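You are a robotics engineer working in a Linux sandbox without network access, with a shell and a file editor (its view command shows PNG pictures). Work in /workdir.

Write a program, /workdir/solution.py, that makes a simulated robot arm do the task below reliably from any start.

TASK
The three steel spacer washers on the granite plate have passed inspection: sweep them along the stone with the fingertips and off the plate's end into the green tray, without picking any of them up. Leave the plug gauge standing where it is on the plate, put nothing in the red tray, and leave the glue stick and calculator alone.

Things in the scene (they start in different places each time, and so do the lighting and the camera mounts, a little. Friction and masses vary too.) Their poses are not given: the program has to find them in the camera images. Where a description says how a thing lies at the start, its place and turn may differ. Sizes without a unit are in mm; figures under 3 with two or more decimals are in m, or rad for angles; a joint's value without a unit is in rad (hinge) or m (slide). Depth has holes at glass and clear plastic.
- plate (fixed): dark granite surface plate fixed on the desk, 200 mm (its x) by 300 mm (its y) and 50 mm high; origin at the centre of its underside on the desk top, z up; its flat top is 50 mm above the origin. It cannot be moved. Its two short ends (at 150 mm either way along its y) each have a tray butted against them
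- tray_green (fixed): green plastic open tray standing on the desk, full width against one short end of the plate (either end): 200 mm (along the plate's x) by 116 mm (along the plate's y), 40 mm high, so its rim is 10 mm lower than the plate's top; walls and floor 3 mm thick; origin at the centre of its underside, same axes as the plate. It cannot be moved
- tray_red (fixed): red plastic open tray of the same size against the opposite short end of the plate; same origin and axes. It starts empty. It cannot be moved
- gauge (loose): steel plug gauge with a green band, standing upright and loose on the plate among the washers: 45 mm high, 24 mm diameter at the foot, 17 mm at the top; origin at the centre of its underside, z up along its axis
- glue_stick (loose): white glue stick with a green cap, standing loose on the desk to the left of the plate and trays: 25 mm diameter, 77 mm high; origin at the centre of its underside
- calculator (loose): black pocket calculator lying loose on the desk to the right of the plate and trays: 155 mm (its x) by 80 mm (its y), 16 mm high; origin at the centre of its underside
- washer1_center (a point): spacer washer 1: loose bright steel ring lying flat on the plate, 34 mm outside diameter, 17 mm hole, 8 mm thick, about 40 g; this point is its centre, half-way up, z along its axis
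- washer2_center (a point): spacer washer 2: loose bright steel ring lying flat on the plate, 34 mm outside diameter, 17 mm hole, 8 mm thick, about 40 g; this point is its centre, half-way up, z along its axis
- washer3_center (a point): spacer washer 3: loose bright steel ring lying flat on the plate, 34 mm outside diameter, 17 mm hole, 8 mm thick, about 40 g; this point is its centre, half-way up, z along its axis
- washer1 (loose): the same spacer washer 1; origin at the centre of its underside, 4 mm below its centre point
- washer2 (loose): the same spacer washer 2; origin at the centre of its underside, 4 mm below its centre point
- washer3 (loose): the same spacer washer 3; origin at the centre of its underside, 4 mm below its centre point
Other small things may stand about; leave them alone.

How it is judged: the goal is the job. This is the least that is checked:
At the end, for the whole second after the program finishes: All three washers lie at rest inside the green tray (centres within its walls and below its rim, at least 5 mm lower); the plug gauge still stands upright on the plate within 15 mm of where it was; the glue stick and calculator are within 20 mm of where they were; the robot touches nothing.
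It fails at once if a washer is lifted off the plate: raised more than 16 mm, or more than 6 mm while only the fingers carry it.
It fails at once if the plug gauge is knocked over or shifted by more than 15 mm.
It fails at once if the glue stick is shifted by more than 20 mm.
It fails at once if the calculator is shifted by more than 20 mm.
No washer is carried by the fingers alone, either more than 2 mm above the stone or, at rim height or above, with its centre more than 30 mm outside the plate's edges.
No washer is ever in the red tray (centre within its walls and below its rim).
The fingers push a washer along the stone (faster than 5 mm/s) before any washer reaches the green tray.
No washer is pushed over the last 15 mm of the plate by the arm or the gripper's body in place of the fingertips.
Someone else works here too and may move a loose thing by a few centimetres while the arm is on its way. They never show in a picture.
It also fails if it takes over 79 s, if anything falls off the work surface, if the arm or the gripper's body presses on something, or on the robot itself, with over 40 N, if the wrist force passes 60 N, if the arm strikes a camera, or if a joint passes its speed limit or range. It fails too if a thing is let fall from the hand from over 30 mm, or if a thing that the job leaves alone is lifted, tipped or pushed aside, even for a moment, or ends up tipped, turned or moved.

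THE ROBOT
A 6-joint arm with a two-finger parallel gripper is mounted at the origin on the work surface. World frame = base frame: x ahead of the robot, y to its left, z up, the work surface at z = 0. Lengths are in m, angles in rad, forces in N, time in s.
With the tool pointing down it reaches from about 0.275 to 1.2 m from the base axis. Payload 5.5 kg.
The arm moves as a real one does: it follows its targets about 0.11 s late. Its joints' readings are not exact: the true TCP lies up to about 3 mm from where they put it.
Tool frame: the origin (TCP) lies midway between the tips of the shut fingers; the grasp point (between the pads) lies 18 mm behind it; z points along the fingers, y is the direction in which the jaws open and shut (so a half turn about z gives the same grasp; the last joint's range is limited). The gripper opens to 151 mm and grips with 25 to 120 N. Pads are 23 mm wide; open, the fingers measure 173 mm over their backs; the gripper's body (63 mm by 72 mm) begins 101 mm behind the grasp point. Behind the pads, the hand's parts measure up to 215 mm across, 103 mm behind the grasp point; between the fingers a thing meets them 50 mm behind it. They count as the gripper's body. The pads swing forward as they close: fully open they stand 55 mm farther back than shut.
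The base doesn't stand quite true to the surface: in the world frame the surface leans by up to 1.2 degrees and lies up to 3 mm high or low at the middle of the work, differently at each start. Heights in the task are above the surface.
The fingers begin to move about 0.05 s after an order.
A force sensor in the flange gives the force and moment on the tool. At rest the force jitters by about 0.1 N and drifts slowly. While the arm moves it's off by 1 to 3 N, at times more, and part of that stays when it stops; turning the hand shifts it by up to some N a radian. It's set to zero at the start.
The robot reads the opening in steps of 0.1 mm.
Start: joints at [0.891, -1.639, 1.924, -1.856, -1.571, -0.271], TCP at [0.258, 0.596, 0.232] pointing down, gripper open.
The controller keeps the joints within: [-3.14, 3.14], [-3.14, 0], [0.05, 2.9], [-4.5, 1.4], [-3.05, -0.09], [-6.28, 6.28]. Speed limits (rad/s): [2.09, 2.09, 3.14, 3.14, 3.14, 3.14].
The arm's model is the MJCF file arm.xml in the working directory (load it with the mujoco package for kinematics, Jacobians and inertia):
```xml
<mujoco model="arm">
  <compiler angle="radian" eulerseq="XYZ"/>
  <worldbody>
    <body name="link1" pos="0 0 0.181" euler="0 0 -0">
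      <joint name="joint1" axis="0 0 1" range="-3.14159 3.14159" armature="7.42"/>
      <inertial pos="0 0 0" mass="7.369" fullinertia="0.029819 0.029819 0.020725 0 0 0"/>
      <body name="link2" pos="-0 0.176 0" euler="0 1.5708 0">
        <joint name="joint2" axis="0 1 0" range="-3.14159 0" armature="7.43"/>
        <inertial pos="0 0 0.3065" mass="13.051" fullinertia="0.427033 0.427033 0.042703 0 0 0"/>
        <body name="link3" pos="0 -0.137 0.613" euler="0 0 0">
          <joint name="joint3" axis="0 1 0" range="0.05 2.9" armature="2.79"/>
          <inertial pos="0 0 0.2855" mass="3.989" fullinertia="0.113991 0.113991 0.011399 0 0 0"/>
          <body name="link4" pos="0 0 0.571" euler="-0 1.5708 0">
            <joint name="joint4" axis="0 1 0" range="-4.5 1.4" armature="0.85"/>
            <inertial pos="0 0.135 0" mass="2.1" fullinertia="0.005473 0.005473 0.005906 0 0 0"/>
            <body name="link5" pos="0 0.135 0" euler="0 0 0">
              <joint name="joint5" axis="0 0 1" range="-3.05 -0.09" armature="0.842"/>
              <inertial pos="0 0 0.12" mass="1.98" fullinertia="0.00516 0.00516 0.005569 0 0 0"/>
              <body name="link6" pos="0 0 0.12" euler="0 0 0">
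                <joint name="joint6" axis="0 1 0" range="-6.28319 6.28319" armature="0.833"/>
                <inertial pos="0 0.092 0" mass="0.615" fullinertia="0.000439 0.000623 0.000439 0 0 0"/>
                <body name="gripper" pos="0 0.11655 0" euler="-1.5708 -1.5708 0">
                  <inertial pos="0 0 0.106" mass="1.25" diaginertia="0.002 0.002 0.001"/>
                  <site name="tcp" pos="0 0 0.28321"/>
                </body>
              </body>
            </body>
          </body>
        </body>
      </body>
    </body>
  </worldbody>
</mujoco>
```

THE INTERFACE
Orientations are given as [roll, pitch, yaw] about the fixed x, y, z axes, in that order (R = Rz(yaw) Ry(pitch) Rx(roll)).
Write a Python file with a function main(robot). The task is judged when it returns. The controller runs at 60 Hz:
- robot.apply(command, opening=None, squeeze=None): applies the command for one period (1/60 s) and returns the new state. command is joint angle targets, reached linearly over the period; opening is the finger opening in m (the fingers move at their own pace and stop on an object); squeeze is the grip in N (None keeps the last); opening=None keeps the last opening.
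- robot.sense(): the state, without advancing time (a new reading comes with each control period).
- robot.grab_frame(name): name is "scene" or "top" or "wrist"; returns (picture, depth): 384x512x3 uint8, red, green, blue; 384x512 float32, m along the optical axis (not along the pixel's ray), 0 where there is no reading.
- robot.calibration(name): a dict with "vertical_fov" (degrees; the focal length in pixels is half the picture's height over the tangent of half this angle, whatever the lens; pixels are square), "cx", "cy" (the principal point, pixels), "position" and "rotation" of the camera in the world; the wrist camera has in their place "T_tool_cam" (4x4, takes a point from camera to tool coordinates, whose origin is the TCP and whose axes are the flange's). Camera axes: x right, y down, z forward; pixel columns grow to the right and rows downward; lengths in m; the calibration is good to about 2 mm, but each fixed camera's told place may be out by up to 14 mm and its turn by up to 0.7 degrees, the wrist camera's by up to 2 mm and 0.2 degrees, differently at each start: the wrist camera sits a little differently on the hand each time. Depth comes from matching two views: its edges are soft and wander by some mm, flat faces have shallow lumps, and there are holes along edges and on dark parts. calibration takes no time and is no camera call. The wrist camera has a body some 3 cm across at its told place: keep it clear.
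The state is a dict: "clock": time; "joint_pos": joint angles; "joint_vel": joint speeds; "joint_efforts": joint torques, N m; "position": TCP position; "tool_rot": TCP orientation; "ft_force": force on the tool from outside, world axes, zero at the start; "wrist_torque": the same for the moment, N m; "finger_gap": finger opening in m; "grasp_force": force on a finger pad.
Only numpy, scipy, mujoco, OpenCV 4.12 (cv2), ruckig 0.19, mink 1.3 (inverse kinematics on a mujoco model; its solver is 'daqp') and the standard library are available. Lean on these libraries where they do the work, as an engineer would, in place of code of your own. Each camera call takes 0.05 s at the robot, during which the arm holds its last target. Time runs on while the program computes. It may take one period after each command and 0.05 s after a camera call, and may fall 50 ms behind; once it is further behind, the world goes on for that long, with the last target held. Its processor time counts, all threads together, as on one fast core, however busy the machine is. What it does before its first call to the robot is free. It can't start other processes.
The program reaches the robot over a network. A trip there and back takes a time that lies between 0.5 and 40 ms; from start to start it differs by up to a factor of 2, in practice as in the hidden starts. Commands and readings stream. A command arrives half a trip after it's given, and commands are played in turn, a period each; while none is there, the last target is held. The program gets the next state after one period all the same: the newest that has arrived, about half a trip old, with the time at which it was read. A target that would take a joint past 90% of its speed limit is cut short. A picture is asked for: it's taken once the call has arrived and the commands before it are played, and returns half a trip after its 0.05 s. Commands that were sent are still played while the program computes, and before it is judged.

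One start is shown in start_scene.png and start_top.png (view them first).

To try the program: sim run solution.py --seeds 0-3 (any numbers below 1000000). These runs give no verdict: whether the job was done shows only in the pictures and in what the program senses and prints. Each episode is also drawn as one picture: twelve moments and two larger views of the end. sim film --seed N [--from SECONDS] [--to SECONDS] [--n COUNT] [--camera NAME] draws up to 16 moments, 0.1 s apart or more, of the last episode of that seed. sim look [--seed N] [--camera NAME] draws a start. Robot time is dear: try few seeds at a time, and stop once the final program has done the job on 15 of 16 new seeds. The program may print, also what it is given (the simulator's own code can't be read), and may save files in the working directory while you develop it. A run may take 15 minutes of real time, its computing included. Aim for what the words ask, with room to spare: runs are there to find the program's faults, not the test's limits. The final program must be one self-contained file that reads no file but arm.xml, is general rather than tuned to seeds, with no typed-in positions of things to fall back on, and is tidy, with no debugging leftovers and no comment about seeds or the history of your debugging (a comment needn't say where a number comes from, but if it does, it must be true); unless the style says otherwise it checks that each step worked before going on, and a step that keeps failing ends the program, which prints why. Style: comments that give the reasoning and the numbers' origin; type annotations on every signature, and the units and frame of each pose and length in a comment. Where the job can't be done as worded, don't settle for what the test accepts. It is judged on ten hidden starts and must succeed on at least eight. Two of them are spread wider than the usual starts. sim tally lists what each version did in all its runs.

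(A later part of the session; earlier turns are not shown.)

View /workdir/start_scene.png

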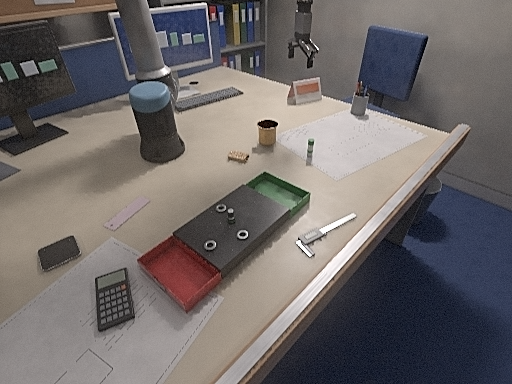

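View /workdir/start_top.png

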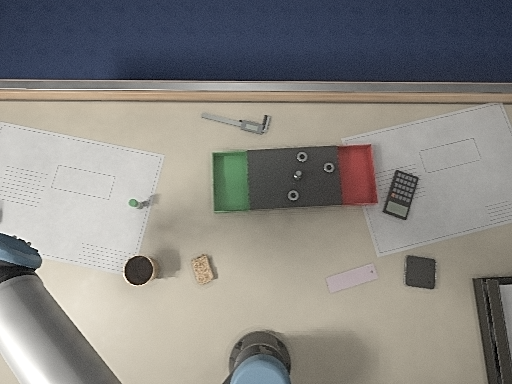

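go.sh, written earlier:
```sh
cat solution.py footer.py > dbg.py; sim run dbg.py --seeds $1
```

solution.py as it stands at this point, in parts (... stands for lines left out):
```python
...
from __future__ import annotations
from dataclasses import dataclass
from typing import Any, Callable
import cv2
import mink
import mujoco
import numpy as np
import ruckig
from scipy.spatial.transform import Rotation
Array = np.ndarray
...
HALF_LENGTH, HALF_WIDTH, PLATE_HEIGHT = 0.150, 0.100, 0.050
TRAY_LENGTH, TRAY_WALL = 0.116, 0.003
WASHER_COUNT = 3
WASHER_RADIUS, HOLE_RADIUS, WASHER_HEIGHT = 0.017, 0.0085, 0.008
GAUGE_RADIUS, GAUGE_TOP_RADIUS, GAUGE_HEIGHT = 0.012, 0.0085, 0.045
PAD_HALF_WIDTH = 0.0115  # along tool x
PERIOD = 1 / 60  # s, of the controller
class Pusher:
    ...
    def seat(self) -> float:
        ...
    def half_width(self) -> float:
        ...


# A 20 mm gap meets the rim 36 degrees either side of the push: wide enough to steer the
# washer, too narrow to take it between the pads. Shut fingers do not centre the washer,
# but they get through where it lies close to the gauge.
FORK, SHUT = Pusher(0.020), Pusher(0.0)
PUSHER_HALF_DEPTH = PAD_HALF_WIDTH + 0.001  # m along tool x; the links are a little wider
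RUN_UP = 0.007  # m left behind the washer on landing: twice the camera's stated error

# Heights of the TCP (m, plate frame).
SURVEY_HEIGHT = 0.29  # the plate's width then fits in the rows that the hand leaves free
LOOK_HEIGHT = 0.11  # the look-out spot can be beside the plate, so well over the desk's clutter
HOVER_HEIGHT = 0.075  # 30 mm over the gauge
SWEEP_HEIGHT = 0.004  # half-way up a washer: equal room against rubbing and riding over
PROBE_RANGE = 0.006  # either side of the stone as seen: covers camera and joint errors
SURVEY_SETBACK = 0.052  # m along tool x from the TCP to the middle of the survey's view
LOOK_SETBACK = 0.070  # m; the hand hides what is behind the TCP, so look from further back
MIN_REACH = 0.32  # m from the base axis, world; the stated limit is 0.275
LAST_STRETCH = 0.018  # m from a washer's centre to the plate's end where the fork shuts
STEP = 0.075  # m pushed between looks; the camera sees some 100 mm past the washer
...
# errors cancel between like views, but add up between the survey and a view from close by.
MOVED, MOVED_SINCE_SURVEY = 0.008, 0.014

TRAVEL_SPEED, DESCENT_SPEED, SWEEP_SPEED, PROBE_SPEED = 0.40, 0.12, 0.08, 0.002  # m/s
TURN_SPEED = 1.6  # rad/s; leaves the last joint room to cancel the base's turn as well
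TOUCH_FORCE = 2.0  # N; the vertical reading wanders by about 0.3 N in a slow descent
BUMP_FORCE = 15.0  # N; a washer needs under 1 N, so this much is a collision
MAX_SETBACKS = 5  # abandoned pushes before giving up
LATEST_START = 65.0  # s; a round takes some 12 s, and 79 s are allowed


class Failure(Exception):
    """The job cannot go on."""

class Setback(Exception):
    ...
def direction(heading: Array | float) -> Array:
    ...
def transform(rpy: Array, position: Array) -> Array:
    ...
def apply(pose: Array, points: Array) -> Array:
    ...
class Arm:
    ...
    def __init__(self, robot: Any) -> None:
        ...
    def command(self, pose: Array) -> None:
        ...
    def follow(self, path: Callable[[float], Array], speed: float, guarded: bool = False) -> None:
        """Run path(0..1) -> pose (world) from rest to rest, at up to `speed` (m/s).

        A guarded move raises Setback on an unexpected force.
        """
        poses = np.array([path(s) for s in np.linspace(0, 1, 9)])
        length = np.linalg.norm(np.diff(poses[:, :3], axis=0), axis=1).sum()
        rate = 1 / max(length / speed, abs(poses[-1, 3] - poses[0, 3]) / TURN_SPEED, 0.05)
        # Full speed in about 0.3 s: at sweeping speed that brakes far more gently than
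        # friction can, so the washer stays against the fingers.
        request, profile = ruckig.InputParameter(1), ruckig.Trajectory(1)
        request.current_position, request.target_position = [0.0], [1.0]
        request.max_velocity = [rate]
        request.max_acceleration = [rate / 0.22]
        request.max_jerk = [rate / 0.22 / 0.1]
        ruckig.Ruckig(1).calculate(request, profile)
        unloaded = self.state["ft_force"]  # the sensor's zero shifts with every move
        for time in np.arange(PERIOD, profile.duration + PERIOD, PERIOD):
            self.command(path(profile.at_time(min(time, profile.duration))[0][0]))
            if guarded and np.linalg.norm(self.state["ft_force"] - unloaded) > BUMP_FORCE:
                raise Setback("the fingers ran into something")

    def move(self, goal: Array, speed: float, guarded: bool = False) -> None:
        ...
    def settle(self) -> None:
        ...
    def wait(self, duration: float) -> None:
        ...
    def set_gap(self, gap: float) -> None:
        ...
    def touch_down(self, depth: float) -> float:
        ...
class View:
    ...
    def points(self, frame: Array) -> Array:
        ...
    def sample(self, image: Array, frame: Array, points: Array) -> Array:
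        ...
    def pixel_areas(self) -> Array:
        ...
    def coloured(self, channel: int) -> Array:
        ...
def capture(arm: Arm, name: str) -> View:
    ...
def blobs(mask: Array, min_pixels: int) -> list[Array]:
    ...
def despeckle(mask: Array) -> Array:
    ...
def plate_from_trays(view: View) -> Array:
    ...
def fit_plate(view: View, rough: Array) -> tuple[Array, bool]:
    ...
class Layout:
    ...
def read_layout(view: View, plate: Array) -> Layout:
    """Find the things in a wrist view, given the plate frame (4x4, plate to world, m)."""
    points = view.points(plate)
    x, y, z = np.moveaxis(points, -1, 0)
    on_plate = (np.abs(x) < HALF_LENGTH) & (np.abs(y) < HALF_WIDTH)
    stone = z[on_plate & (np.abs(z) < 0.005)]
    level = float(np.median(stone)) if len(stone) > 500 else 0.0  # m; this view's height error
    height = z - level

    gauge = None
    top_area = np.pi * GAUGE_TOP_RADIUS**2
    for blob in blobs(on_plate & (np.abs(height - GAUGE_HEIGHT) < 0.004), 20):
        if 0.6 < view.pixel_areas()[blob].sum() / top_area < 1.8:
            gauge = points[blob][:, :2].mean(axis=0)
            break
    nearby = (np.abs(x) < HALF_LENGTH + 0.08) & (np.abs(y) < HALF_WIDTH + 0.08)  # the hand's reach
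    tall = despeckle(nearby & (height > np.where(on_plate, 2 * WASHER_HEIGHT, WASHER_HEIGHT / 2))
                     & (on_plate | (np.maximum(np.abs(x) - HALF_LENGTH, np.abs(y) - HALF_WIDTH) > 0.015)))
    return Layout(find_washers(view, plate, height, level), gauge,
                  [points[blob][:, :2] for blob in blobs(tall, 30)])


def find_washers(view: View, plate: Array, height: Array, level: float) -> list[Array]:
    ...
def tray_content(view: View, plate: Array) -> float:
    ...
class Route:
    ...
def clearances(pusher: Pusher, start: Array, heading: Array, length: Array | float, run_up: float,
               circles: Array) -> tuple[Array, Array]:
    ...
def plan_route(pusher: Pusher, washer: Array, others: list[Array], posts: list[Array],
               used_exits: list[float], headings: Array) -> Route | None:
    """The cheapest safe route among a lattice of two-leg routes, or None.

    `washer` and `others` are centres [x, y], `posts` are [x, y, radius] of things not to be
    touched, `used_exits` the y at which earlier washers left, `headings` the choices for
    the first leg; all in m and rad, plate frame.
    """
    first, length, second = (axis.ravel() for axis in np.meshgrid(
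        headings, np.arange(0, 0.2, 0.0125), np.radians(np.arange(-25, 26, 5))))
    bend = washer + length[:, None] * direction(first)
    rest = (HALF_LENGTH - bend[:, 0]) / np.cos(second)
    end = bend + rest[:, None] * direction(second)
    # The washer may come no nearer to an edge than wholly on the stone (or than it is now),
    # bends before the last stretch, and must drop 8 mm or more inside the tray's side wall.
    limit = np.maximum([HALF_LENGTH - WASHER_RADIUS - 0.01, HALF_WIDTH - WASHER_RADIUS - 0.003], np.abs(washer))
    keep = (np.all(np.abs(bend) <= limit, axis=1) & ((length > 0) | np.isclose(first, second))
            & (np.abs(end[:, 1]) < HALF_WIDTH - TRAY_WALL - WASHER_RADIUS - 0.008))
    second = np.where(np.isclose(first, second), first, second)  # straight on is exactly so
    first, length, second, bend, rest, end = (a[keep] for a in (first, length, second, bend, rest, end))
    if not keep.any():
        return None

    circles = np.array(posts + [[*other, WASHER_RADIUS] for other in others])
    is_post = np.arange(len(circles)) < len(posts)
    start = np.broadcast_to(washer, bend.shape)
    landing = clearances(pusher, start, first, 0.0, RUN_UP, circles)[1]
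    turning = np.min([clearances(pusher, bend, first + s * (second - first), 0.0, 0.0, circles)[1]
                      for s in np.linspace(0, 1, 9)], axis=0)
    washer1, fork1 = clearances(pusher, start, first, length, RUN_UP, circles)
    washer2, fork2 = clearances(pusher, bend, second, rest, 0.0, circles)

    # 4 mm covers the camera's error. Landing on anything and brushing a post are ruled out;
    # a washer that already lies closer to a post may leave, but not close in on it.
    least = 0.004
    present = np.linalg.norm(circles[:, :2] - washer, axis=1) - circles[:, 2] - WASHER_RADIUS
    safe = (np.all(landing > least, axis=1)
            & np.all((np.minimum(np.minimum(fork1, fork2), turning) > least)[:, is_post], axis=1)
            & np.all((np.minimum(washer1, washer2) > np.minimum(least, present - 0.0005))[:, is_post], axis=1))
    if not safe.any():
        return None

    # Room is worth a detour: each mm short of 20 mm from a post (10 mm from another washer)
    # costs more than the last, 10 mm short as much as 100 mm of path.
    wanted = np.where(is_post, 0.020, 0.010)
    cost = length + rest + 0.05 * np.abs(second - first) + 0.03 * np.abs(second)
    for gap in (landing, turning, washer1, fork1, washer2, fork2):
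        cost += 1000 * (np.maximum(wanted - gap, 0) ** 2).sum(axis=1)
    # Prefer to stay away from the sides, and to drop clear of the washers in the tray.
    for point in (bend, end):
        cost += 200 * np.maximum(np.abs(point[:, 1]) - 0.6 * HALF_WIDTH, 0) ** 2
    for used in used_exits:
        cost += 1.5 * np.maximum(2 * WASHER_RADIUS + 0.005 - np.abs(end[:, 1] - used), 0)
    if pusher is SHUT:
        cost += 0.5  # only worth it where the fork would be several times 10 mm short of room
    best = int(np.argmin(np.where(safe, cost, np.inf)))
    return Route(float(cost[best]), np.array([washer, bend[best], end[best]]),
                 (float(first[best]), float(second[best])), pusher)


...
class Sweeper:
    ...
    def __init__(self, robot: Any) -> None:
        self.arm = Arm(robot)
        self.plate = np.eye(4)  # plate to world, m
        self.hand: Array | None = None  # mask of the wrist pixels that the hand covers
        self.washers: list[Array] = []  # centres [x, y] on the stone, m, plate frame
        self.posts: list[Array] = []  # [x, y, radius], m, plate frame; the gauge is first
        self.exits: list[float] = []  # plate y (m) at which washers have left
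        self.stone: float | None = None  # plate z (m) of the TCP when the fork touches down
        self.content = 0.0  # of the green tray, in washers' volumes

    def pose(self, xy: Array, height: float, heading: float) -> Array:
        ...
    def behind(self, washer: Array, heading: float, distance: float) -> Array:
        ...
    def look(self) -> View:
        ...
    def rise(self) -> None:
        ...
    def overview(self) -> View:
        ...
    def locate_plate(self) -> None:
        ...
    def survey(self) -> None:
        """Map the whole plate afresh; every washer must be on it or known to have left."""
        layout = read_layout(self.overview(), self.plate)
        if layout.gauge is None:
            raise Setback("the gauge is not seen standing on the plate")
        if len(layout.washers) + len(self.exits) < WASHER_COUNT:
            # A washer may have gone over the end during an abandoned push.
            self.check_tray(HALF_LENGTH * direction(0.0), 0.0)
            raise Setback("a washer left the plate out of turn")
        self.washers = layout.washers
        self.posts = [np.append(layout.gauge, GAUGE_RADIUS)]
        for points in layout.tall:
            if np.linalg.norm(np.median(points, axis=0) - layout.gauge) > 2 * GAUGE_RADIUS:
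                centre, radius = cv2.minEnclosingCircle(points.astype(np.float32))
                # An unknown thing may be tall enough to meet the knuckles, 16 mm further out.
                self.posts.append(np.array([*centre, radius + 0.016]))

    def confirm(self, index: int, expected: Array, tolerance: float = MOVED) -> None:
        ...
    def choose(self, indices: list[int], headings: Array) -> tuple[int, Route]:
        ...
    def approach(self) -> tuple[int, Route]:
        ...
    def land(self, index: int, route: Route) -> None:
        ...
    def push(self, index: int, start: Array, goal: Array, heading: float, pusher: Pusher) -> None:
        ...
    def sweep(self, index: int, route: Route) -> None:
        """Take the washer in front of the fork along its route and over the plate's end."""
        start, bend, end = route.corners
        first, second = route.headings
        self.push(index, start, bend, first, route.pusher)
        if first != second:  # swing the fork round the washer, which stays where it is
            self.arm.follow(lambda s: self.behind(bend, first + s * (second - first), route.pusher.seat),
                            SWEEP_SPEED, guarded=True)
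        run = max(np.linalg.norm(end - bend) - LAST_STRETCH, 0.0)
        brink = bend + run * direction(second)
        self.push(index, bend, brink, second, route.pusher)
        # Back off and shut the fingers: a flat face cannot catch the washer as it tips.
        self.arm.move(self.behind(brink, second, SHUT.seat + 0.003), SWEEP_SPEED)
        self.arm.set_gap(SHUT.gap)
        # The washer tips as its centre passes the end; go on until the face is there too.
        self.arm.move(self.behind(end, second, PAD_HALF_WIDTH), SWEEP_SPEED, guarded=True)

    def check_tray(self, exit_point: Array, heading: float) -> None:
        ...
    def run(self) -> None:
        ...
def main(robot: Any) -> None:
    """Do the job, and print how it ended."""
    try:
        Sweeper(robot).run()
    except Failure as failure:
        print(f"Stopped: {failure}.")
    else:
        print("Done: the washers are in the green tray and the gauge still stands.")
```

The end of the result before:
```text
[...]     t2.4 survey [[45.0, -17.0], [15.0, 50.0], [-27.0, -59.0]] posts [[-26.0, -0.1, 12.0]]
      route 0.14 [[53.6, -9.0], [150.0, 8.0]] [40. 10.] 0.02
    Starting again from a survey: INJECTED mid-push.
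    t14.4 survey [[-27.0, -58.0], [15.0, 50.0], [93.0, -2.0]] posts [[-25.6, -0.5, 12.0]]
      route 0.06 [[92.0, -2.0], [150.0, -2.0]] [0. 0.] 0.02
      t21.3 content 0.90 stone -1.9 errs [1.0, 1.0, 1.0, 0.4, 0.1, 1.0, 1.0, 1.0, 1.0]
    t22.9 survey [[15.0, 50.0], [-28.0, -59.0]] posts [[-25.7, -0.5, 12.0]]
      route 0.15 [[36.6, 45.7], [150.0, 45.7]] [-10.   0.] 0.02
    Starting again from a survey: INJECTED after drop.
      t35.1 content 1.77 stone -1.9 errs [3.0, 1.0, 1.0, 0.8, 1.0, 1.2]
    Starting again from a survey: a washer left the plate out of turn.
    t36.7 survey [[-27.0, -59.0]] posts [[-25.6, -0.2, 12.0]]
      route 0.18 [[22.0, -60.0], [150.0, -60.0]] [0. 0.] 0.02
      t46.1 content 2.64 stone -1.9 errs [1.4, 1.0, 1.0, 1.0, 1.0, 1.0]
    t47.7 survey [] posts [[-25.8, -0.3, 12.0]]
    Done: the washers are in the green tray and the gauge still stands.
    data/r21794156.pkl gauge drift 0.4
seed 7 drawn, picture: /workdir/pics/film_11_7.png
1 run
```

```bash
cd /workdir; python3 - <<'E'
s=open('solution.py').read()
def R(a,b):
    global s
    assert s.count(a)==1,a
    s=s.replace(a,b)
R("""        self.exits: list""","""        self.gauge_start: Array | None = None  # centre [x, y] when first seen, m, plate frame
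        self.exits: list""")
R("""        self.washers = layout.washers
""","""        if self.gauge_start is None:
            self.gauge_start = layout.gauge
        self.washers = layout.washers
""")
R("""    try:
        Sweeper(robot).run()
""","""    sweeper = Sweeper(robot)
    try:
        sweeper.run()
""")
R("""        print("Done: the washers are in the green tray and the gauge still stands.")
""","""        shift = np.linalg.norm(sweeper.posts[0][:2] - sweeper.gauge_start)  # m
        print(f"Done: {len(sweeper.exits)} washers are in the green tray; "
              f"the gauge stands {1000 * shift:.1f} mm from where it was first seen.")
""")
R("""    tall = despeckle(nearby & (height > np.where(on_plate, 2 * WASHER_HEIGHT, WASHER_HEIGHT / 2))
                     & (on_plate | (np.maximum(np.abs(x) - HALF_LENGTH, np.abs(y) - HALF_WIDTH) > 0.015)))
""","""    tall = despeckle(nearby & (height > 2 * WASHER_HEIGHT))
""")
R("""    if pusher is SHUT:
        cost += 0.5  # only worth it where the fork would be several times 10 mm short of room
""","""    if pusher is SHUT:
        cost += 0.5  # chosen only where the fork would have well under 10 mm of room
""")
R("""        if first != second:  # swing""","""        if first != second:  # swing""")
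R("RUN_UP = 0.007  # m left behind the washer on landing: twice the camera's stated error","RUN_UP = 0.007  # m left behind the washer on landing: more than camera and joint errors together")
open('solution.py','w').write(s)
E
sed -n 1,85p solution.py; sed -n '/^# ----.* planning/,$p' solution.py; awk 'length>112' solution.py
```

```bash
cd /workdir; sim run solution.py --seeds 100-103
```

```text
"""Sweep three washers off a granite plate into the green tray, around a plug gauge.

The fingers, parted by less than a washer's diameter, make a fork that keeps a washer
centred while it is pushed. The wrist camera sits on the tool's +x side, so pushing along
tool +x keeps the washer and the way ahead in view. Each round surveys the plate, plans a
route of at most two straight legs for the easiest washer, checks the spot from close by,
lands behind the washer and pushes it in short steps, with a look after each.

Lengths are in m, angles in rad, forces in N, times in s. Frames:
  world  the robot's base frame.
  plate  origin at the centre of the stone's top face, x along its length towards the
         green tray, z its normal. A heading is an angle about plate z from plate x.
  tool   origin at the TCP, z along the fingers, y the jaws' direction.
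"""
from __future__ import annotations

from dataclasses import dataclass
from typing import Any, Callable

import cv2
import mink
import mujoco
import numpy as np
import ruckig
from scipy.spatial.transform import Rotation

Array = np.ndarray

# Sizes from the task description (m).
HALF_LENGTH, HALF_WIDTH, PLATE_HEIGHT = 0.150, 0.100, 0.050
TRAY_LENGTH, TRAY_WALL = 0.116, 0.003
WASHER_COUNT = 3
WASHER_RADIUS, HOLE_RADIUS, WASHER_HEIGHT = 0.017, 0.0085, 0.008
GAUGE_RADIUS, GAUGE_TOP_RADIUS, GAUGE_HEIGHT = 0.012, 0.0085, 0.045
PAD_HALF_WIDTH = 0.0115  # along tool x
PERIOD = 1 / 60  # s, of the controller


@dataclass(frozen=True)
class Pusher:
    """The fingertips at one opening (m, tool frame)."""

    gap: float

    @property
    def seat(self) -> float:
        """Distance (m) along tool x from the TCP to the centre of a washer being pushed."""
        return PAD_HALF_WIDTH + float(np.sqrt(WASHER_RADIUS**2 - (self.gap / 2) ** 2))

    @property
    def half_width(self) -> float:
        """Room (m) needed either side along tool y, from wrist depth pictures of the fingers.

        Level with the gauge's top a finger is about 18 mm thick, but the gauge is 3.5 mm
        slimmer there than the foot radius that the planner uses.
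        """
        return self.gap / 2 + 0.015


# A 20 mm gap meets the rim 36 degrees either side of the push: wide enough to steer the
# washer, too narrow to take it between the pads. Shut fingers do not centre the washer,
# but they get through where it lies close to the gauge.
FORK, SHUT = Pusher(0.020), Pusher(0.0)
PUSHER_HALF_DEPTH = PAD_HALF_WIDTH + 0.001  # m along tool x; the links are a little wider
RUN_UP = 0.007  # m left behind the washer on landing: more than camera and joint errors together

# Heights of the TCP (m, plate frame).
SURVEY_HEIGHT = 0.29  # the plate's width then fits in the rows that the hand leaves free
LOOK_HEIGHT = 0.11  # the look-out spot can be beside the plate, so well over the desk's clutter
HOVER_HEIGHT = 0.075  # 30 mm over the gauge
SWEEP_HEIGHT = 0.004  # half-way up a washer: equal room against rubbing and riding over
PROBE_RANGE = 0.006  # either side of the stone as seen: covers camera and joint errors

SURVEY_SETBACK = 0.052  # m along tool x from the TCP to the middle of the survey's view
LOOK_SETBACK = 0.070  # m; the hand hides what is behind the TCP, so look from further back
MIN_REACH = 0.32  # m from the base axis, world; the stated limit is 0.275
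LAST_STRETCH = 0.018  # m from a washer's centre to the plate's end where the fork shuts
STEP = 0.075  # m pushed between looks; the camera sees some 100 mm past the washer
# Two views of a thing that differ by more than this (m) show that it has moved. Camera
# errors cancel between like views, but add up between the survey and a view from close by.
MOVED, MOVED_SINCE_SURVEY = 0.008, 0.014

TRAVEL_SPEED, DESCENT_SPEED, SWEEP_SPEED, PROBE_SPEED = 0.40, 0.12, 0.08, 0.002  # m/s
TURN_SPEED = 1.6  # rad/s; leaves the last joint room to cancel the base's turn as well
TOUCH_FORCE = 2.0  # N; the vertical reading wanders by about 0.3 N in a slow descent
# -------------------------------------------------------------------------- planning


@dataclass
class Route:
    """A washer's way off the plate (m, rad, plate frame)."""

    cost: float  # m of path, with turns and tight spots priced in the same unit
    corners: Array  # (3, 2): the washer's centre at the start, the bend and the plate's end
    headings: tuple[float, float]  # of the two legs
    pusher: Pusher


def clearances(pusher: Pusher, start: Array, heading: Array, length: Array | float, run_up: float,
               circles: Array) -> tuple[Array, Array]:
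    """Least gaps (m) from the washer and from the fork to each circle, for n straight pushes.

    `start` (n, 2) is the washer's centre, `circles` (k, 3) are [x, y, radius], and the fork
    begins `run_up` behind its seat; all in m and rad, plate frame. Both results are (n, k).
    """
    offset = circles[None, :, :2] - start[:, None, :]
    cos, sin = np.cos(heading)[:, None], np.sin(heading)[:, None]
    along = offset[..., 0] * cos + offset[..., 1] * sin
    aside = np.abs(offset[..., 1] * cos - offset[..., 0] * sin)
    length = np.reshape(length, (-1, 1))
    washer = np.hypot(along - np.clip(along, 0, length), aside) - WASHER_RADIUS
    back, front = -pusher.seat - run_up - PUSHER_HALF_DEPTH, length - pusher.seat + PUSHER_HALF_DEPTH
    fork = np.hypot(along - np.clip(along, back, front), np.maximum(aside - pusher.half_width, 0))
    return washer - circles[:, 2], fork - circles[:, 2]


def plan_route(pusher: Pusher, washer: Array, others: list[Array], posts: list[Array],
               used_exits: list[float], headings: Array) -> Route | None:
    """The cheapest safe route among a lattice of two-leg routes, or None.

    `washer` and `others` are centres [x, y], `posts` are [x, y, radius] of things not to be
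    touched, `used_exits` the y at which earlier washers left, `headings` the choices for
    the first leg; all in m and rad, plate frame.
    """
    first, length, second = (axis.ravel() for axis in np.meshgrid(
        headings, np.arange(0, 0.2, 0.0125), np.radians(np.arange(-25, 26, 5))))
    bend = washer + length[:, None] * direction(first)
    rest = (HALF_LENGTH - bend[:, 0]) / np.cos(second)
    end = bend + rest[:, None] * direction(second)
    # The washer may come no nearer to an edge than wholly on the stone (or than it is now),
    # bends before the last stretch, and must drop 8 mm or more inside the tray's side wall.
    limit = np.maximum([HALF_LENGTH - WASHER_RADIUS - 0.01, HALF_WIDTH - WASHER_RADIUS - 0.003], np.abs(washer))
    keep = (np.all(np.abs(bend) <= limit, axis=1) & ((length > 0) | np.isclose(first, second))
            & (np.abs(end[:, 1]) < HALF_WIDTH - TRAY_WALL - WASHER_RADIUS - 0.008))
    second = np.where(np.isclose(first, second), first, second)  # straight on is exactly so
    first, length, second, bend, rest, end = (a[keep] for a in (first, length, second, bend, rest, end))
    if not keep.any():
        return None

    circles = np.array(posts + [[*other, WASHER_RADIUS] for other in others])
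    is_post = np.arange(len(circles)) < len(posts)
    start = np.broadcast_to(washer, bend.shape)
    landing = clearances(pusher, start, first, 0.0, RUN_UP, circles)[1]
    turning = np.min([clearances(pusher, bend, first + s * (second - first), 0.0, 0.0, circles)[1]
                      for s in np.linspace(0, 1, 9)], axis=0)
    washer1, fork1 = clearances(pusher, start, first, length, RUN_UP, circles)
    washer2, fork2 = clearances(pusher, bend, second, rest, 0.0, circles)

    # 4 mm covers the camera's error. Landing on anything and brushing a post are ruled out;
    # a washer that already lies closer to a post may leave, but not close in on it.
    least = 0.004
    present = np.linalg.norm(circles[:, :2] - washer, axis=1) - circles[:, 2] - WASHER_RADIUS
    safe = (np.all(landing > least, axis=1)
            & np.all((np.minimum(np.minimum(fork1, fork2), turning) > least)[:, is_post], axis=1)
            & np.all((np.minimum(washer1, washer2) > np.minimum(least, present - 0.0005))[:, is_post], axis=1))
    if not safe.any():
        return None

    # Room is worth a detour: each mm short of 20 mm from a post (10 mm from another washer)
    # costs more than the last, 10 mm short as much as 100 mm of path.
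    wanted = np.where(is_post, 0.020, 0.010)
    cost = length + rest + 0.05 * np.abs(second - first) + 0.03 * np.abs(second)
    for gap in (landing, turning, washer1, fork1, washer2, fork2):
        cost += 1000 * (np.maximum(wanted - gap, 0) ** 2).sum(axis=1)
    # Prefer to stay away from the sides, and to drop clear of the washers in the tray.
    for point in (bend, end):
        cost += 200 * np.maximum(np.abs(point[:, 1]) - 0.6 * HALF_WIDTH, 0) ** 2
    for used in used_exits:
        cost += 1.5 * np.maximum(2 * WASHER_RADIUS + 0.005 - np.abs(end[:, 1] - used), 0)
    if pusher is SHUT:
        cost += 0.5  # chosen only where the fork would have well under 10 mm of room
    best = int(np.argmin(np.where(safe, cost, np.inf)))
    return Route(float(cost[best]), np.array([washer, bend[best], end[best]]),
                 (float(first[best]), float(second[best])), pusher)


# --------------------------------------------------------------------------- the job


class Sweeper:
    """Carries out the job and holds what is known about the scene."""

    def __init__(self, robot: Any) -> None:
        self.arm = Arm(robot)
        self.plate = np.eye(4)  # plate to world, m
        self.hand: Array | None = None  # mask of the wrist pixels that the hand covers
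        self.washers: list[Array] = []  # centres [x, y] on the stone, m, plate frame
        self.posts: list[Array] = []  # [x, y, radius], m, plate frame; the gauge is first
        self.gauge_start: Array | None = None  # centre [x, y] when first seen, m, plate frame
        self.exits: list[float] = []  # plate y (m) at which washers have left
        self.stone: float | None = None  # plate z (m) of the TCP when the fork touches down
        self.content = 0.0  # of the green tray, in washers' volumes

    def pose(self, xy: Array, height: float, heading: float) -> Array:
        """Arm pose (world) for the TCP at `xy` and `height` (m), facing `heading` (plate frame)."""
        yaw = np.arctan2(self.plate[1, 0], self.plate[0, 0]) + heading
        return np.append(apply(self.plate, np.append(xy, height)), yaw)

    def behind(self, washer: Array, heading: float, distance: float) -> Array:
        """Arm pose (world) at sweeping height, `distance` (m) behind a centre (plate frame)."""
        return self.pose(washer - distance * direction(heading), (self.stone or 0.0) + SWEEP_HEIGHT, heading)

    def look(self) -> View:
        """A wrist view without the hand in it."""
        view = capture(self.arm, "wrist")
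        if self.hand is None:
            # The first view is from survey height, where only the hand is within 0.28 m. The
            # camera rides on the hand, so the mask, filled in between the fingers, holds for
            # the fork and for any narrower gap.
            near = despeckle((view.depth > 0) & (view.depth < 0.28))
            between = (np.cumsum(near, axis=1) > 0) & (np.cumsum(near[:, ::-1], axis=1) > 0)[:, ::-1]
            self.hand = cv2.dilate(between.astype(np.uint8), np.ones((9, 9), np.uint8)) > 0
        view.depth[self.hand] = 0
        return view

    def rise(self) -> None:
        """Lift straight up to hover height, if below it, and restore the fork."""
        self.arm.gap = FORK.gap
        height = apply(np.linalg.inv(self.plate), self.arm.pose[:3])[2]
        if height < HOVER_HEIGHT - 0.001:
            self.arm.move(self.arm.pose + [0, 0, HOVER_HEIGHT - height, 0], 2 * DESCENT_SPEED)

    def overview(self) -> View:
        """A view from above the plate, whose length then runs across the picture."""
        heading = -np.copysign(np.pi / 2, self.plate[1, 0])  # of the two, away from the base
        self.arm.move(self.pose(-SURVEY_SETBACK * direction(heading), SURVEY_HEIGHT, heading), TRAVEL_SPEED)
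        return self.look()

    def locate_plate(self) -> None:
        """Find the plate roughly with the top camera, then exactly with the wrist camera."""
        reason = ""
        for _ in range(3):
            try:
                self.plate = plate_from_trays(capture(self.arm, "top"))
                for _ in range(3):  # each fit centres the next view better
                    self.plate, whole = fit_plate(self.overview(), self.plate)
                    if whole:
                        return
                reason = "its outline does not measure 200 by 300 mm"
            except Setback as setback:
                reason = str(setback)
        raise Failure(f"cannot find the plate: {reason}")

    def survey(self) -> None:
        """Map the whole plate afresh; every washer must be on it or known to have left."""
        layout = read_layout(self.overview(), self.plate)
        if layout.gauge is None:
            raise Setback("the gauge is not seen standing on the plate")
        if len(layout.washers) + len(self.exits) < WASHER_COUNT:
            # A washer may have gone over the end during an abandoned push.
            self.check_tray(HALF_LENGTH * direction(0.0), 0.0)
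            raise Setback("a washer left the plate out of turn")
        if self.gauge_start is None:
            self.gauge_start = layout.gauge
        self.washers = layout.washers
        self.posts = [np.append(layout.gauge, GAUGE_RADIUS)]
        for points in layout.tall:
            if np.linalg.norm(np.median(points, axis=0) - layout.gauge) > 2 * GAUGE_RADIUS:
                centre, radius = cv2.minEnclosingCircle(points.astype(np.float32))
                # An unknown thing may be tall enough to meet the knuckles, 16 mm further out.
                self.posts.append(np.array([*centre, radius + 0.016]))

    def confirm(self, index: int, expected: Array, tolerance: float = MOVED) -> None:
        """Check that washer `index` is at `expected` [x, y] and nothing else in view has moved.

        Differences within `tolerance` are taken into the map. Both are in m, plate frame.
        """
        layout = read_layout(self.look(), self.plate)
        self.washers[index] = expected
        seen = set()
        for centre in layout.washers:
            distances = np.linalg.norm(np.array(self.washers) - centre, axis=1)
            if distances.min() > tolerance:
                raise Setback("a washer is not where it should be")
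            nearest = int(distances.argmin())
            self.washers[nearest] = centre
            seen.add(nearest)
        if index not in seen:
            raise Setback("the washer is not in front of the fingers")
        if layout.gauge is not None:
            if np.linalg.norm(layout.gauge - self.posts[0][:2]) > tolerance:
                raise Setback("the gauge has been moved")
            self.posts[0][:2] = layout.gauge
        posts = np.array(self.posts)
        for points in layout.tall:  # catches a moved gauge whose top is out of view, too
            middle = np.median(points, axis=0)
            if (np.all(np.abs(middle) < [HALF_LENGTH, HALF_WIDTH])
                    and np.min(np.linalg.norm(posts[:, :2] - middle, axis=1) - posts[:, 2]) > tolerance):
                raise Setback("something tall stands where nothing stood")

    def choose(self, indices: list[int], headings: Array) -> tuple[int, Route]:
        """The easiest of these washers and its route, starting on one of `headings` (rad, plate frame)."""
        routes = [(i, plan_route(pusher, self.washers[i], self.washers[:i] + self.washers[i + 1:],
                                 self.posts, self.exits, headings))
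                  for i in indices for pusher in (FORK, SHUT)]
        possible = [(i, route) for i, route in routes if route is not None]
        if not possible:
            raise Setback("no safe route to the green tray")
        return min(possible, key=lambda choice: choice[1].cost)

    def approach(self) -> tuple[int, Route]:
        """Pick a washer, look at it and the landing spot from close by, and settle its route."""
        index, route = self.choose(list(range(len(self.washers))), np.radians(np.arange(-140, 141, 10)))
        washer, heading = route.corners[0], route.headings[0]
        lookout = self.pose(washer - (FORK.seat + RUN_UP + LOOK_SETBACK) * direction(heading), LOOK_HEIGHT, heading)
        lookout[:2] *= max(1.0, MIN_REACH / np.linalg.norm(lookout[:2]))
        self.arm.move(lookout, TRAVEL_SPEED)
        self.confirm(index, washer, MOVED_SINCE_SURVEY)
        # Keep near this heading, so that the view just taken still covers the landing spot.
        return self.choose([index], heading + np.radians(np.arange(-15, 16, 5)))

    def land(self, index: int, route: Route) -> None:
        """Bring the fork down behind the washer, after a last look from just above."""
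        washer, heading = route.corners[0], route.headings[0]
        distance = route.pusher.seat + RUN_UP
        spot = washer - distance * direction(heading)
        self.arm.gap = route.pusher.gap
        self.arm.move(self.pose(spot, HOVER_HEIGHT, heading), TRAVEL_SPEED)
        self.confirm(index, washer)
        if self.stone is None and np.all(np.abs(spot) < [HALF_LENGTH, HALF_WIDTH]):
            # Camera and joint errors together are near the washer's half thickness, so
            # the height of the stone is felt for, once.
            self.arm.move(self.pose(spot, PROBE_RANGE, heading), DESCENT_SPEED, guarded=True)
            contact = self.arm.touch_down(2 * PROBE_RANGE)
            self.stone = contact - self.pose(spot, 0.0, heading)[2]
        self.arm.move(self.behind(washer, heading, distance), DESCENT_SPEED, guarded=True)
        self.confirm(index, washer)

    def push(self, index: int, start: Array, goal: Array, heading: float, pusher: Pusher) -> None:
        """Push the washer's centre from `start` to `goal` (m, plate frame) in checked steps."""
        step = STEP if pusher is FORK else STEP / 2  # a washer can drift along shut fingers
        steps = int(np.ceil(np.linalg.norm(goal - start) / step))
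        for point in np.linspace(start, goal, steps + 1)[1:]:
            self.arm.move(self.behind(point, heading, pusher.seat), SWEEP_SPEED, guarded=True)
            self.confirm(index, point)

    def sweep(self, index: int, route: Route) -> None:
        """Take the washer in front of the fork along its route and over the plate's end."""
        start, bend, end = route.corners
        first, second = route.headings
        self.push(index, start, bend, first, route.pusher)
        if first != second:  # swing the fork round the washer, which stays where it is
            self.arm.follow(lambda s: self.behind(bend, first + s * (second - first), route.pusher.seat),
                            SWEEP_SPEED, guarded=True)
        run = max(np.linalg.norm(end - bend) - LAST_STRETCH, 0.0)
        brink = bend + run * direction(second)
        self.push(index, bend, brink, second, route.pusher)
        # Back off and shut the fingers: a flat face cannot catch the washer as it tips.
        self.arm.move(self.behind(brink, second, SHUT.seat + 0.003), SWEEP_SPEED)
        self.arm.set_gap(SHUT.gap)
        # The washer tips as its centre passes the end; go on until the face is there too.
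        self.arm.move(self.behind(end, second, PAD_HALF_WIDTH), SWEEP_SPEED, guarded=True)

    def check_tray(self, exit_point: Array, heading: float) -> None:
        """Look into the green tray for one more washer, and note where it left the plate.

        `exit_point` [x, y] (m) and `heading` (rad) are in the plate frame.
        """
        self.rise()
        # From here the camera is over the tray and sees the foot of its near wall.
        self.arm.move(self.pose(exit_point - PAD_HALF_WIDTH * direction(heading), HOVER_HEIGHT, heading),
                      TRAVEL_SPEED)
        for _ in range(3):
            content = tray_content(self.look(), self.plate)
            # A flat washer reads 0.8 to 0.9. One on edge reads more, and may be knocked flat
            # by the next, so either a rise or a large enough total will do.
            if content > min(self.content + 0.3, 0.8 * len(self.exits) + 0.6):
                self.content = content
                self.exits.append(float(exit_point[1]))
                return
            self.arm.wait(0.5)  # s; it may still be rolling along a wall
        raise Setback("no further washer is seen in the green tray")

    def run(self) -> None:
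        """Sweep until a survey finds the plate cleared; the hand ends high above it."""
        self.locate_plate()
        setbacks = 0
        while True:
            try:
                self.survey()
                if not self.washers:
                    self.arm.wait(1.5)  # s; lets the last washer stop rolling or spinning
                    return
                if self.arm.state["clock"] > LATEST_START:
                    raise Failure(f"out of time with {len(self.washers)} washer(s) on the plate")
                index, route = self.approach()
                self.land(index, route)
                self.sweep(index, route)
                self.check_tray(route.corners[2], route.headings[1])
            except Setback as setback:
                self.rise()
                setbacks += 1
                if setbacks > MAX_SETBACKS:
                    raise Failure(f"too many setbacks, the last: {setback}") from setback
                print(f"Starting again from a survey: {setback}.")


def main(robot: Any) -> None:
    """Do the job, and print how it ended."""
    sweeper = Sweeper(robot)
    try:
        sweeper.run()
    except Failure as failure:
        print(f"Stopped: {failure}.")
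    else:
        shift = np.linalg.norm(sweeper.posts[0][:2] - sweeper.gauge_start)  # m
        print(f"Done: {len(sweeper.exits)} washers are in the green tray; "
              f"the gauge stands {1000 * shift:.1f} mm from where it was first seen.")
        lookout = self.pose(washer - (FORK.seat + RUN_UP + LOOK_SETBACK) * direction(heading), LOOK_HEIGHT, heading)
```

```text
seed 100: ran (42.04 s)
  peaks (forces smoothed over 0.04 s; joint_speed as a share of its limit): {'wrist_N': 3.3, 'joint_speed': 0.56}
  printed:
    Done: 3 washers are in the green tray; the gauge stands 0.5 mm from where it was first seen.
seed 101: ran (41.73 s)
  peaks (forces smoothed over 0.04 s; joint_speed as a share of its limit): {'wrist_N': 3.1, 'joint_speed': 0.65}
  printed:
    Done: 3 washers are in the green tray; the gauge stands 0.1 mm from where it was first seen.
seed 102: ran (41.41 s)
  peaks (forces smoothed over 0.04 s; joint_speed as a share of its limit): {'wrist_N': 3.07, 'joint_speed': 0.69}
  printed:
    Done: 3 washers are in the green tray; the gauge stands 0.3 mm from where it was first seen.
seed 103: ran (43.79 s)
  peaks (forces smoothed over 0.04 s; joint_speed as a share of its limit): {'wrist_N': 3.14, 'joint_speed': 0.54}
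  printed:
    Done: 3 washers are in the green tray; the gauge stands 0.1 mm from where it was first seen.
seed 100 drawn, picture: /workdir/pics/film_15_100.png
seed 101 drawn, picture: /workdir/pics/film_15_101.png
seed 102 drawn, picture: /workdir/pics/film_15_102.png
seed 103 drawn, picture: /workdir/pics/film_15_103.png
4 run
```

```bash
cd /workdir; cat > fc.py <<'E'
import pickle,glob,numpy as np
for f in sorted(glob.glob('data/r*')):
    L,F,_=pickle.load(open(f,'rb'));o=[]
    low=(F[:,3]<L[-1][6][2,3]+.012)
    tur=low[1:]&(abs(np.diff(F[:,4]))>1e-6);e=np.flatnonzero(np.diff(np.r_[0,tur,0]))
    for a,b in zip(e[::2],e[1::2]):
        d=abs(F[b,4]-F[a,4])
        if d>.1:o.append((round(d,2),round(np.linalg.norm(F[a:b,8:11]-F[a,8:11],axis=1).max(),1)))
    print(f,np.array(o).tolist(),'max offset',np.linalg.norm(F[:,8:11],axis=1).max().round(1))
E
python3 fc.py
```

```text
data/r21723818.pkl [[0.77, 6.2]] max offset 22.6
data/r21747619.pkl [] max offset 8.2
data/r21747933.pkl [] max offset 12.0
data/r21747986.pkl [[0.26, 1.6]] max offset 6.7
data/r21750424.pkl [[0.87, 5.2]] max offset 13.1
data/r21766424.pkl [] max offset 6.9
data/r21766786.pkl [] max offset 8.2
data/r21778301.pkl [[0.61, 2.6]] max offset 6.9
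data/r21780914.pkl [[0.7, 3.9], [0.44, 2.8]] max offset 8.2
data/r21794156.pkl [[0.52, 2.8], [0.17, 1.3]] max offset 8.0
```

```bash
cd /workdir; python3 - <<'E'
s=open('solution.py').read()
def R(a,b):
    global s
    assert s.count(a)==1,a
    s=s.replace(a,b)
R("MAX_SETBACKS =","TURN_DRIFT = 8.0  # N/rad; the largest measured shift of the sensor's zero as the hand turns\nMAX_SETBACKS =")
R("""            if guarded and np.linalg.norm(self.state["ft_force"] - unloaded) > BUMP_FORCE:
""","""            allowed = BUMP_FORCE + TURN_DRIFT * abs(self.pose[3] - poses[0, 3])
            if guarded and np.linalg.norm(self.state["ft_force"] - unloaded) > allowed:
""")
R("""        lookout = self.pose(washer - (FORK.seat + RUN_UP + LOOK_SETBACK) * direction(heading), LOOK_HEIGHT, heading)
""","""        distance = route.pusher.seat + RUN_UP + LOOK_OFFSET
        lookout = self.pose(washer - distance * direction(heading), LOOK_HEIGHT, heading)
""")
s=s.replace("LOOK_SETBACK","LOOK_OFFSET").replace("SURVEY_SETBACK","SURVEY_OFFSET")
R("The washer may come no nearer to an edge than wholly on the stone (or than it is now),\n    # bends before the last stretch, and must drop 8 mm or more inside the tray's side wall.","At the bend the washer lies wholly on the stone (or no further out than it is now), short\n    # of the last stretch; it must drop 8 mm or more inside the tray's side wall.")
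open('solution.py','w').write(s)
E
sim run solution.py --seeds 200-207 | grep -v drawn
```

```text
seed 200: ran (39.87 s)
  peaks (forces smoothed over 0.04 s; joint_speed as a share of its limit): {'wrist_N': 3.13, 'joint_speed': 0.64}
  printed:
    Done: 3 washers are in the green tray; the gauge stands 0.3 mm from where it was first seen.
seed 201: ran (43.94 s)
  peaks (forces smoothed over 0.04 s; joint_speed as a share of its limit): {'wrist_N': 3.3, 'joint_speed': 0.57}
  printed:
    Done: 3 washers are in the green tray; the gauge stands 0.2 mm from where it was first seen.
seed 202: ran (43.64 s)
  peaks (forces smoothed over 0.04 s; joint_speed as a share of its limit): {'wrist_N': 3.09, 'joint_speed': 0.61}
  printed:
    Done: 3 washers are in the green tray; the gauge stands 0.9 mm from where it was first seen.
seed 203: ran (41.84 s)
  peaks (forces smoothed over 0.04 s; joint_speed as a share of its limit): {'wrist_N': 4.28, 'joint_speed': 0.57}
  printed:
    Done: 3 washers are in the green tray; the gauge stands 0.4 mm from where it was first seen.
seed 204: ran (42.26 s)
  peaks (forces smoothed over 0.04 s; joint_speed as a share of its limit): {'wrist_N': 4.39, 'joint_speed': 0.65}
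  printed:
    Done: 3 washers are in the green tray; the gauge stands 0.4 mm from where it was first seen.
seed 205: ran (43.83 s)
  peaks (forces smoothed over 0.04 s; joint_speed as a share of its limit): {'wrist_N': 3.09, 'joint_speed': 0.57}
  printed:
    Done: 3 washers are in the green tray; the gauge stands 0.2 mm from where it was first seen.
seed 206: ran (40.82 s)
  peaks (forces smoothed over 0.04 s; joint_speed as a share of its limit): {'wrist_N': 3.09, 'joint_speed': 0.57}
  printed:
    Done: 3 washers are in the green tray; the gauge stands 0.5 mm from where it was first seen.
seed 207: ran (39.92 s)
  peaks (forces smoothed over 0.04 s; joint_speed as a share of its limit): {'wrist_N': 3.3, 'joint_speed': 0.53}
  printed:
    Done: 3 washers are in the green tray; the gauge stands 0.3 mm from where it was first seen.
8 run
```

```bash
cd /workdir; sim run solution.py --seeds 208-215 | grep -v drawn; python3 -c "
import cv2,glob,numpy as np
im=[]
for s in range(200,216):
    a=cv2.imread(glob.glob(f'pics/film_*_{s}.png')[0]);t=cv2.resize(a[675:,:600][:260],None,fx=.8,fy=.8)
    b=np.hstack([cv2.resize(a[:225,:300],(240,180)),cv2.resize(a[450:675,900:],(240,180))]);im.append(np.vstack([t,b]))
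cv2.imwrite('m.png',np.vstack([np.hstack(im[i:i+4]) for i in range(0,16,4)]))"; sim tally
```

View /workdir/m.png

```text
seed 208: ran (43.37 s)
  peaks (forces smoothed over 0.04 s; joint_speed as a share of its limit): {'wrist_N': 3.07, 'joint_speed': 0.58}
  printed:
    Done: 3 washers are in the green tray; the gauge stands 0.7 mm from where it was first seen.
seed 209: ran (41.52 s)
  peaks (forces smoothed over 0.04 s; joint_speed as a share of its limit): {'wrist_N': 3.79, 'joint_speed': 0.62}
  printed:
    Done: 3 washers are in the green tray; the gauge stands 0.0 mm from where it was first seen.
seed 210: ran (40.87 s)
  peaks (forces smoothed over 0.04 s; joint_speed as a share of its limit): {'wrist_N': 3.14, 'joint_speed': 0.65}
  printed:
    Done: 3 washers are in the green tray; the gauge stands 0.2 mm from where it was first seen.
seed 211: ran (41.36 s)
  peaks (forces smoothed over 0.04 s; joint_speed as a share of its limit): {'wrist_N': 3.12, 'joint_speed': 0.6}
  printed:
    Done: 3 washers are in the green tray; the gauge stands 0.1 mm from where it was first seen.
seed 212: ran (44.01 s)
  peaks (forces smoothed over 0.04 s; joint_speed as a share of its limit): {'wrist_N': 3.09, 'joint_speed': 0.71}
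  printed:
    Done: 3 washers are in the green tray; the gauge stands 0.6 mm from where it was first seen.
seed 213: ran (47.62 s)
  peaks (forces smoothed over 0.04 s; joint_speed as a share of its limit): {'wrist_N': 3.08, 'joint_speed': 0.64}
  printed:
    Done: 3 washers are in the green tray; the gauge stands 0.7 mm from where it was first seen.
seed 214: ran (43.77 s)
  peaks (forces smoothed over 0.04 s; joint_speed as a share of its limit): {'wrist_N': 3.11, 'joint_speed': 0.61}
  printed:
    Done: 3 washers are in the green tray; the gauge stands 0.4 mm from where it was first seen.
seed 215: ran (40.97 s)
  peaks (forces smoothed over 0.04 s; joint_speed as a share of its limit): {'wrist_N': 3.08, 'joint_speed': 0.57}
  printed:
    Done: 3 washers are in the green tray; the gauge stands 0.2 mm from where it was first seen.
8 run
version 1, probe.py: 1 runs, on seeds 0; peak wrist force 1 N, highest fall 0 mm, largest shift of a thing to be left alone 0 mm
version 2, dbg.py: 1 runs, on seeds 0; peak wrist force 12 N, highest fall 16 mm, largest shift of a thing to be left alone 0 mm
version 3, dbg.py: 4 runs, on seeds 1-4; peak wrist force 5 N, highest fall 17 mm, largest shift of a thing to be left alone 0 mm
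version 4, dbg2.py: 2 runs, on seeds 5-6; peak wrist force 3 N, highest fall 0 mm, largest shift of a thing to be left alone 0 mm
version 5, dbg2.py: 2 runs, on seeds 5-6; peak wrist force 4 N, highest fall 16 mm, largest shift of a thing to be left alone 0 mm
version 6, dbg2.py: 1 runs, on seeds 7; peak wrist force 3 N, highest fall 17 mm, largest shift of a thing to be left alone 0 mm
version 7, solution.py: 4 runs, on seeds 100-103; peak wrist force 3 N, highest fall 17 mm, largest shift of a thing to be left alone 0 mm
version 8, solution.py as it stands: 16 runs, on seeds 200-215; peak wrist force 4 N, highest fall 18 mm, largest shift of a thing to be left alone 0 mm
```

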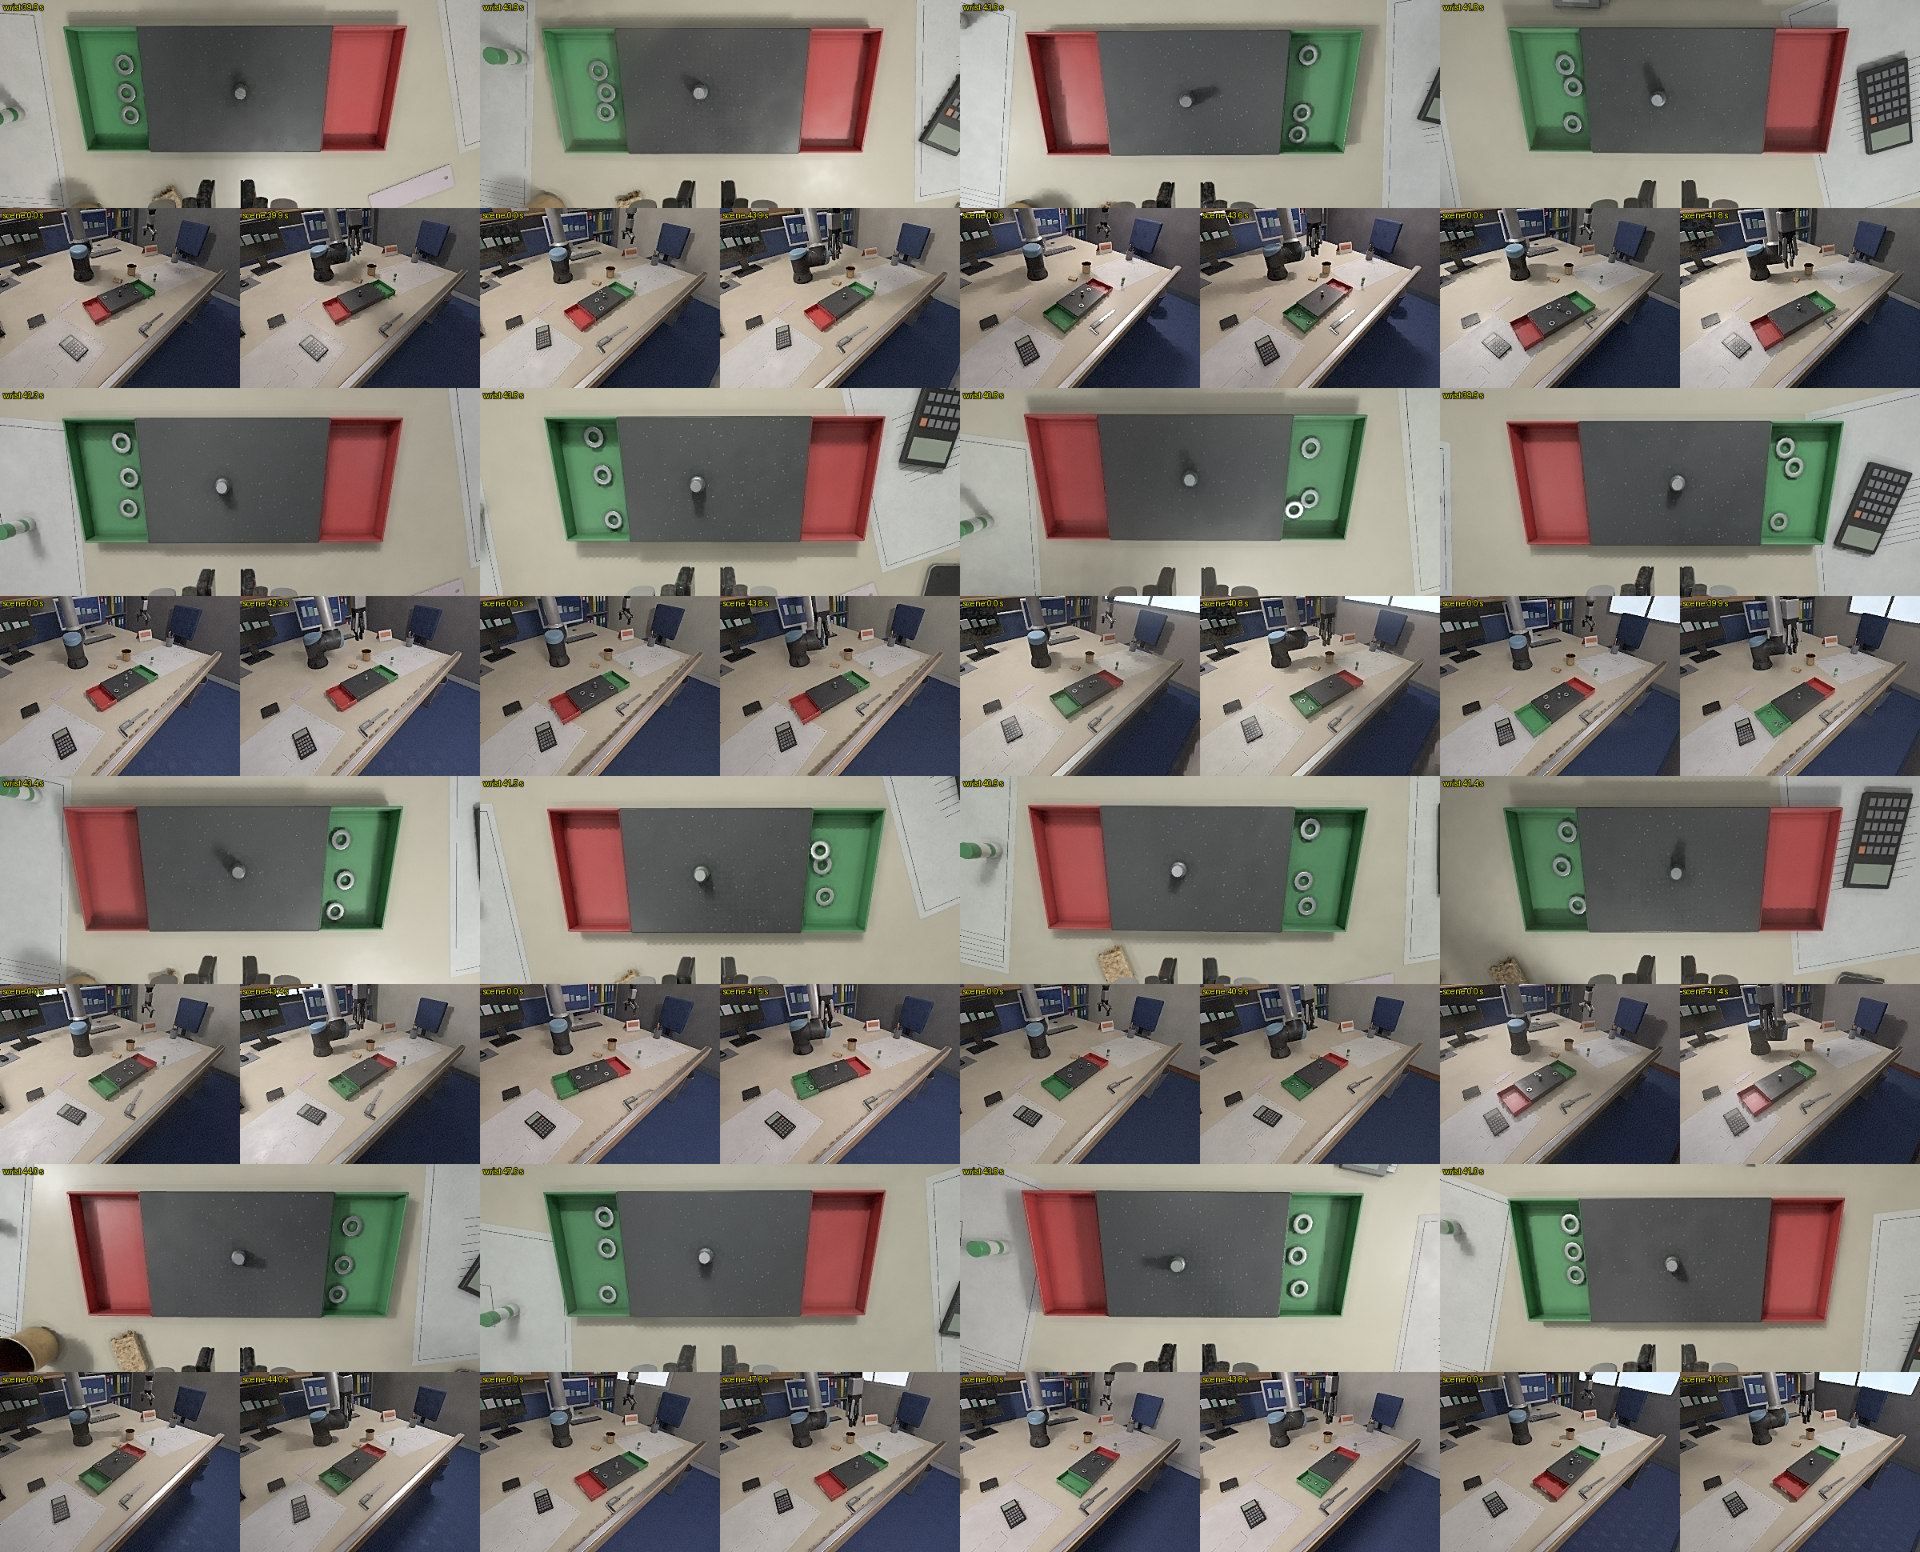

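```bash
cd /workdir; rm -rf data __pycache__ an.py dbg.py dbg2.py ed.py fc.py footer.py go.sh h?.png m.png m2.png m3.png probe.py pt.py show.py tc.py; ls; grep -n "open(\|seed\|pickle" solution.py
```

```text
arm.xml
pics
solution.py
start_scene.png
start_top.png
```

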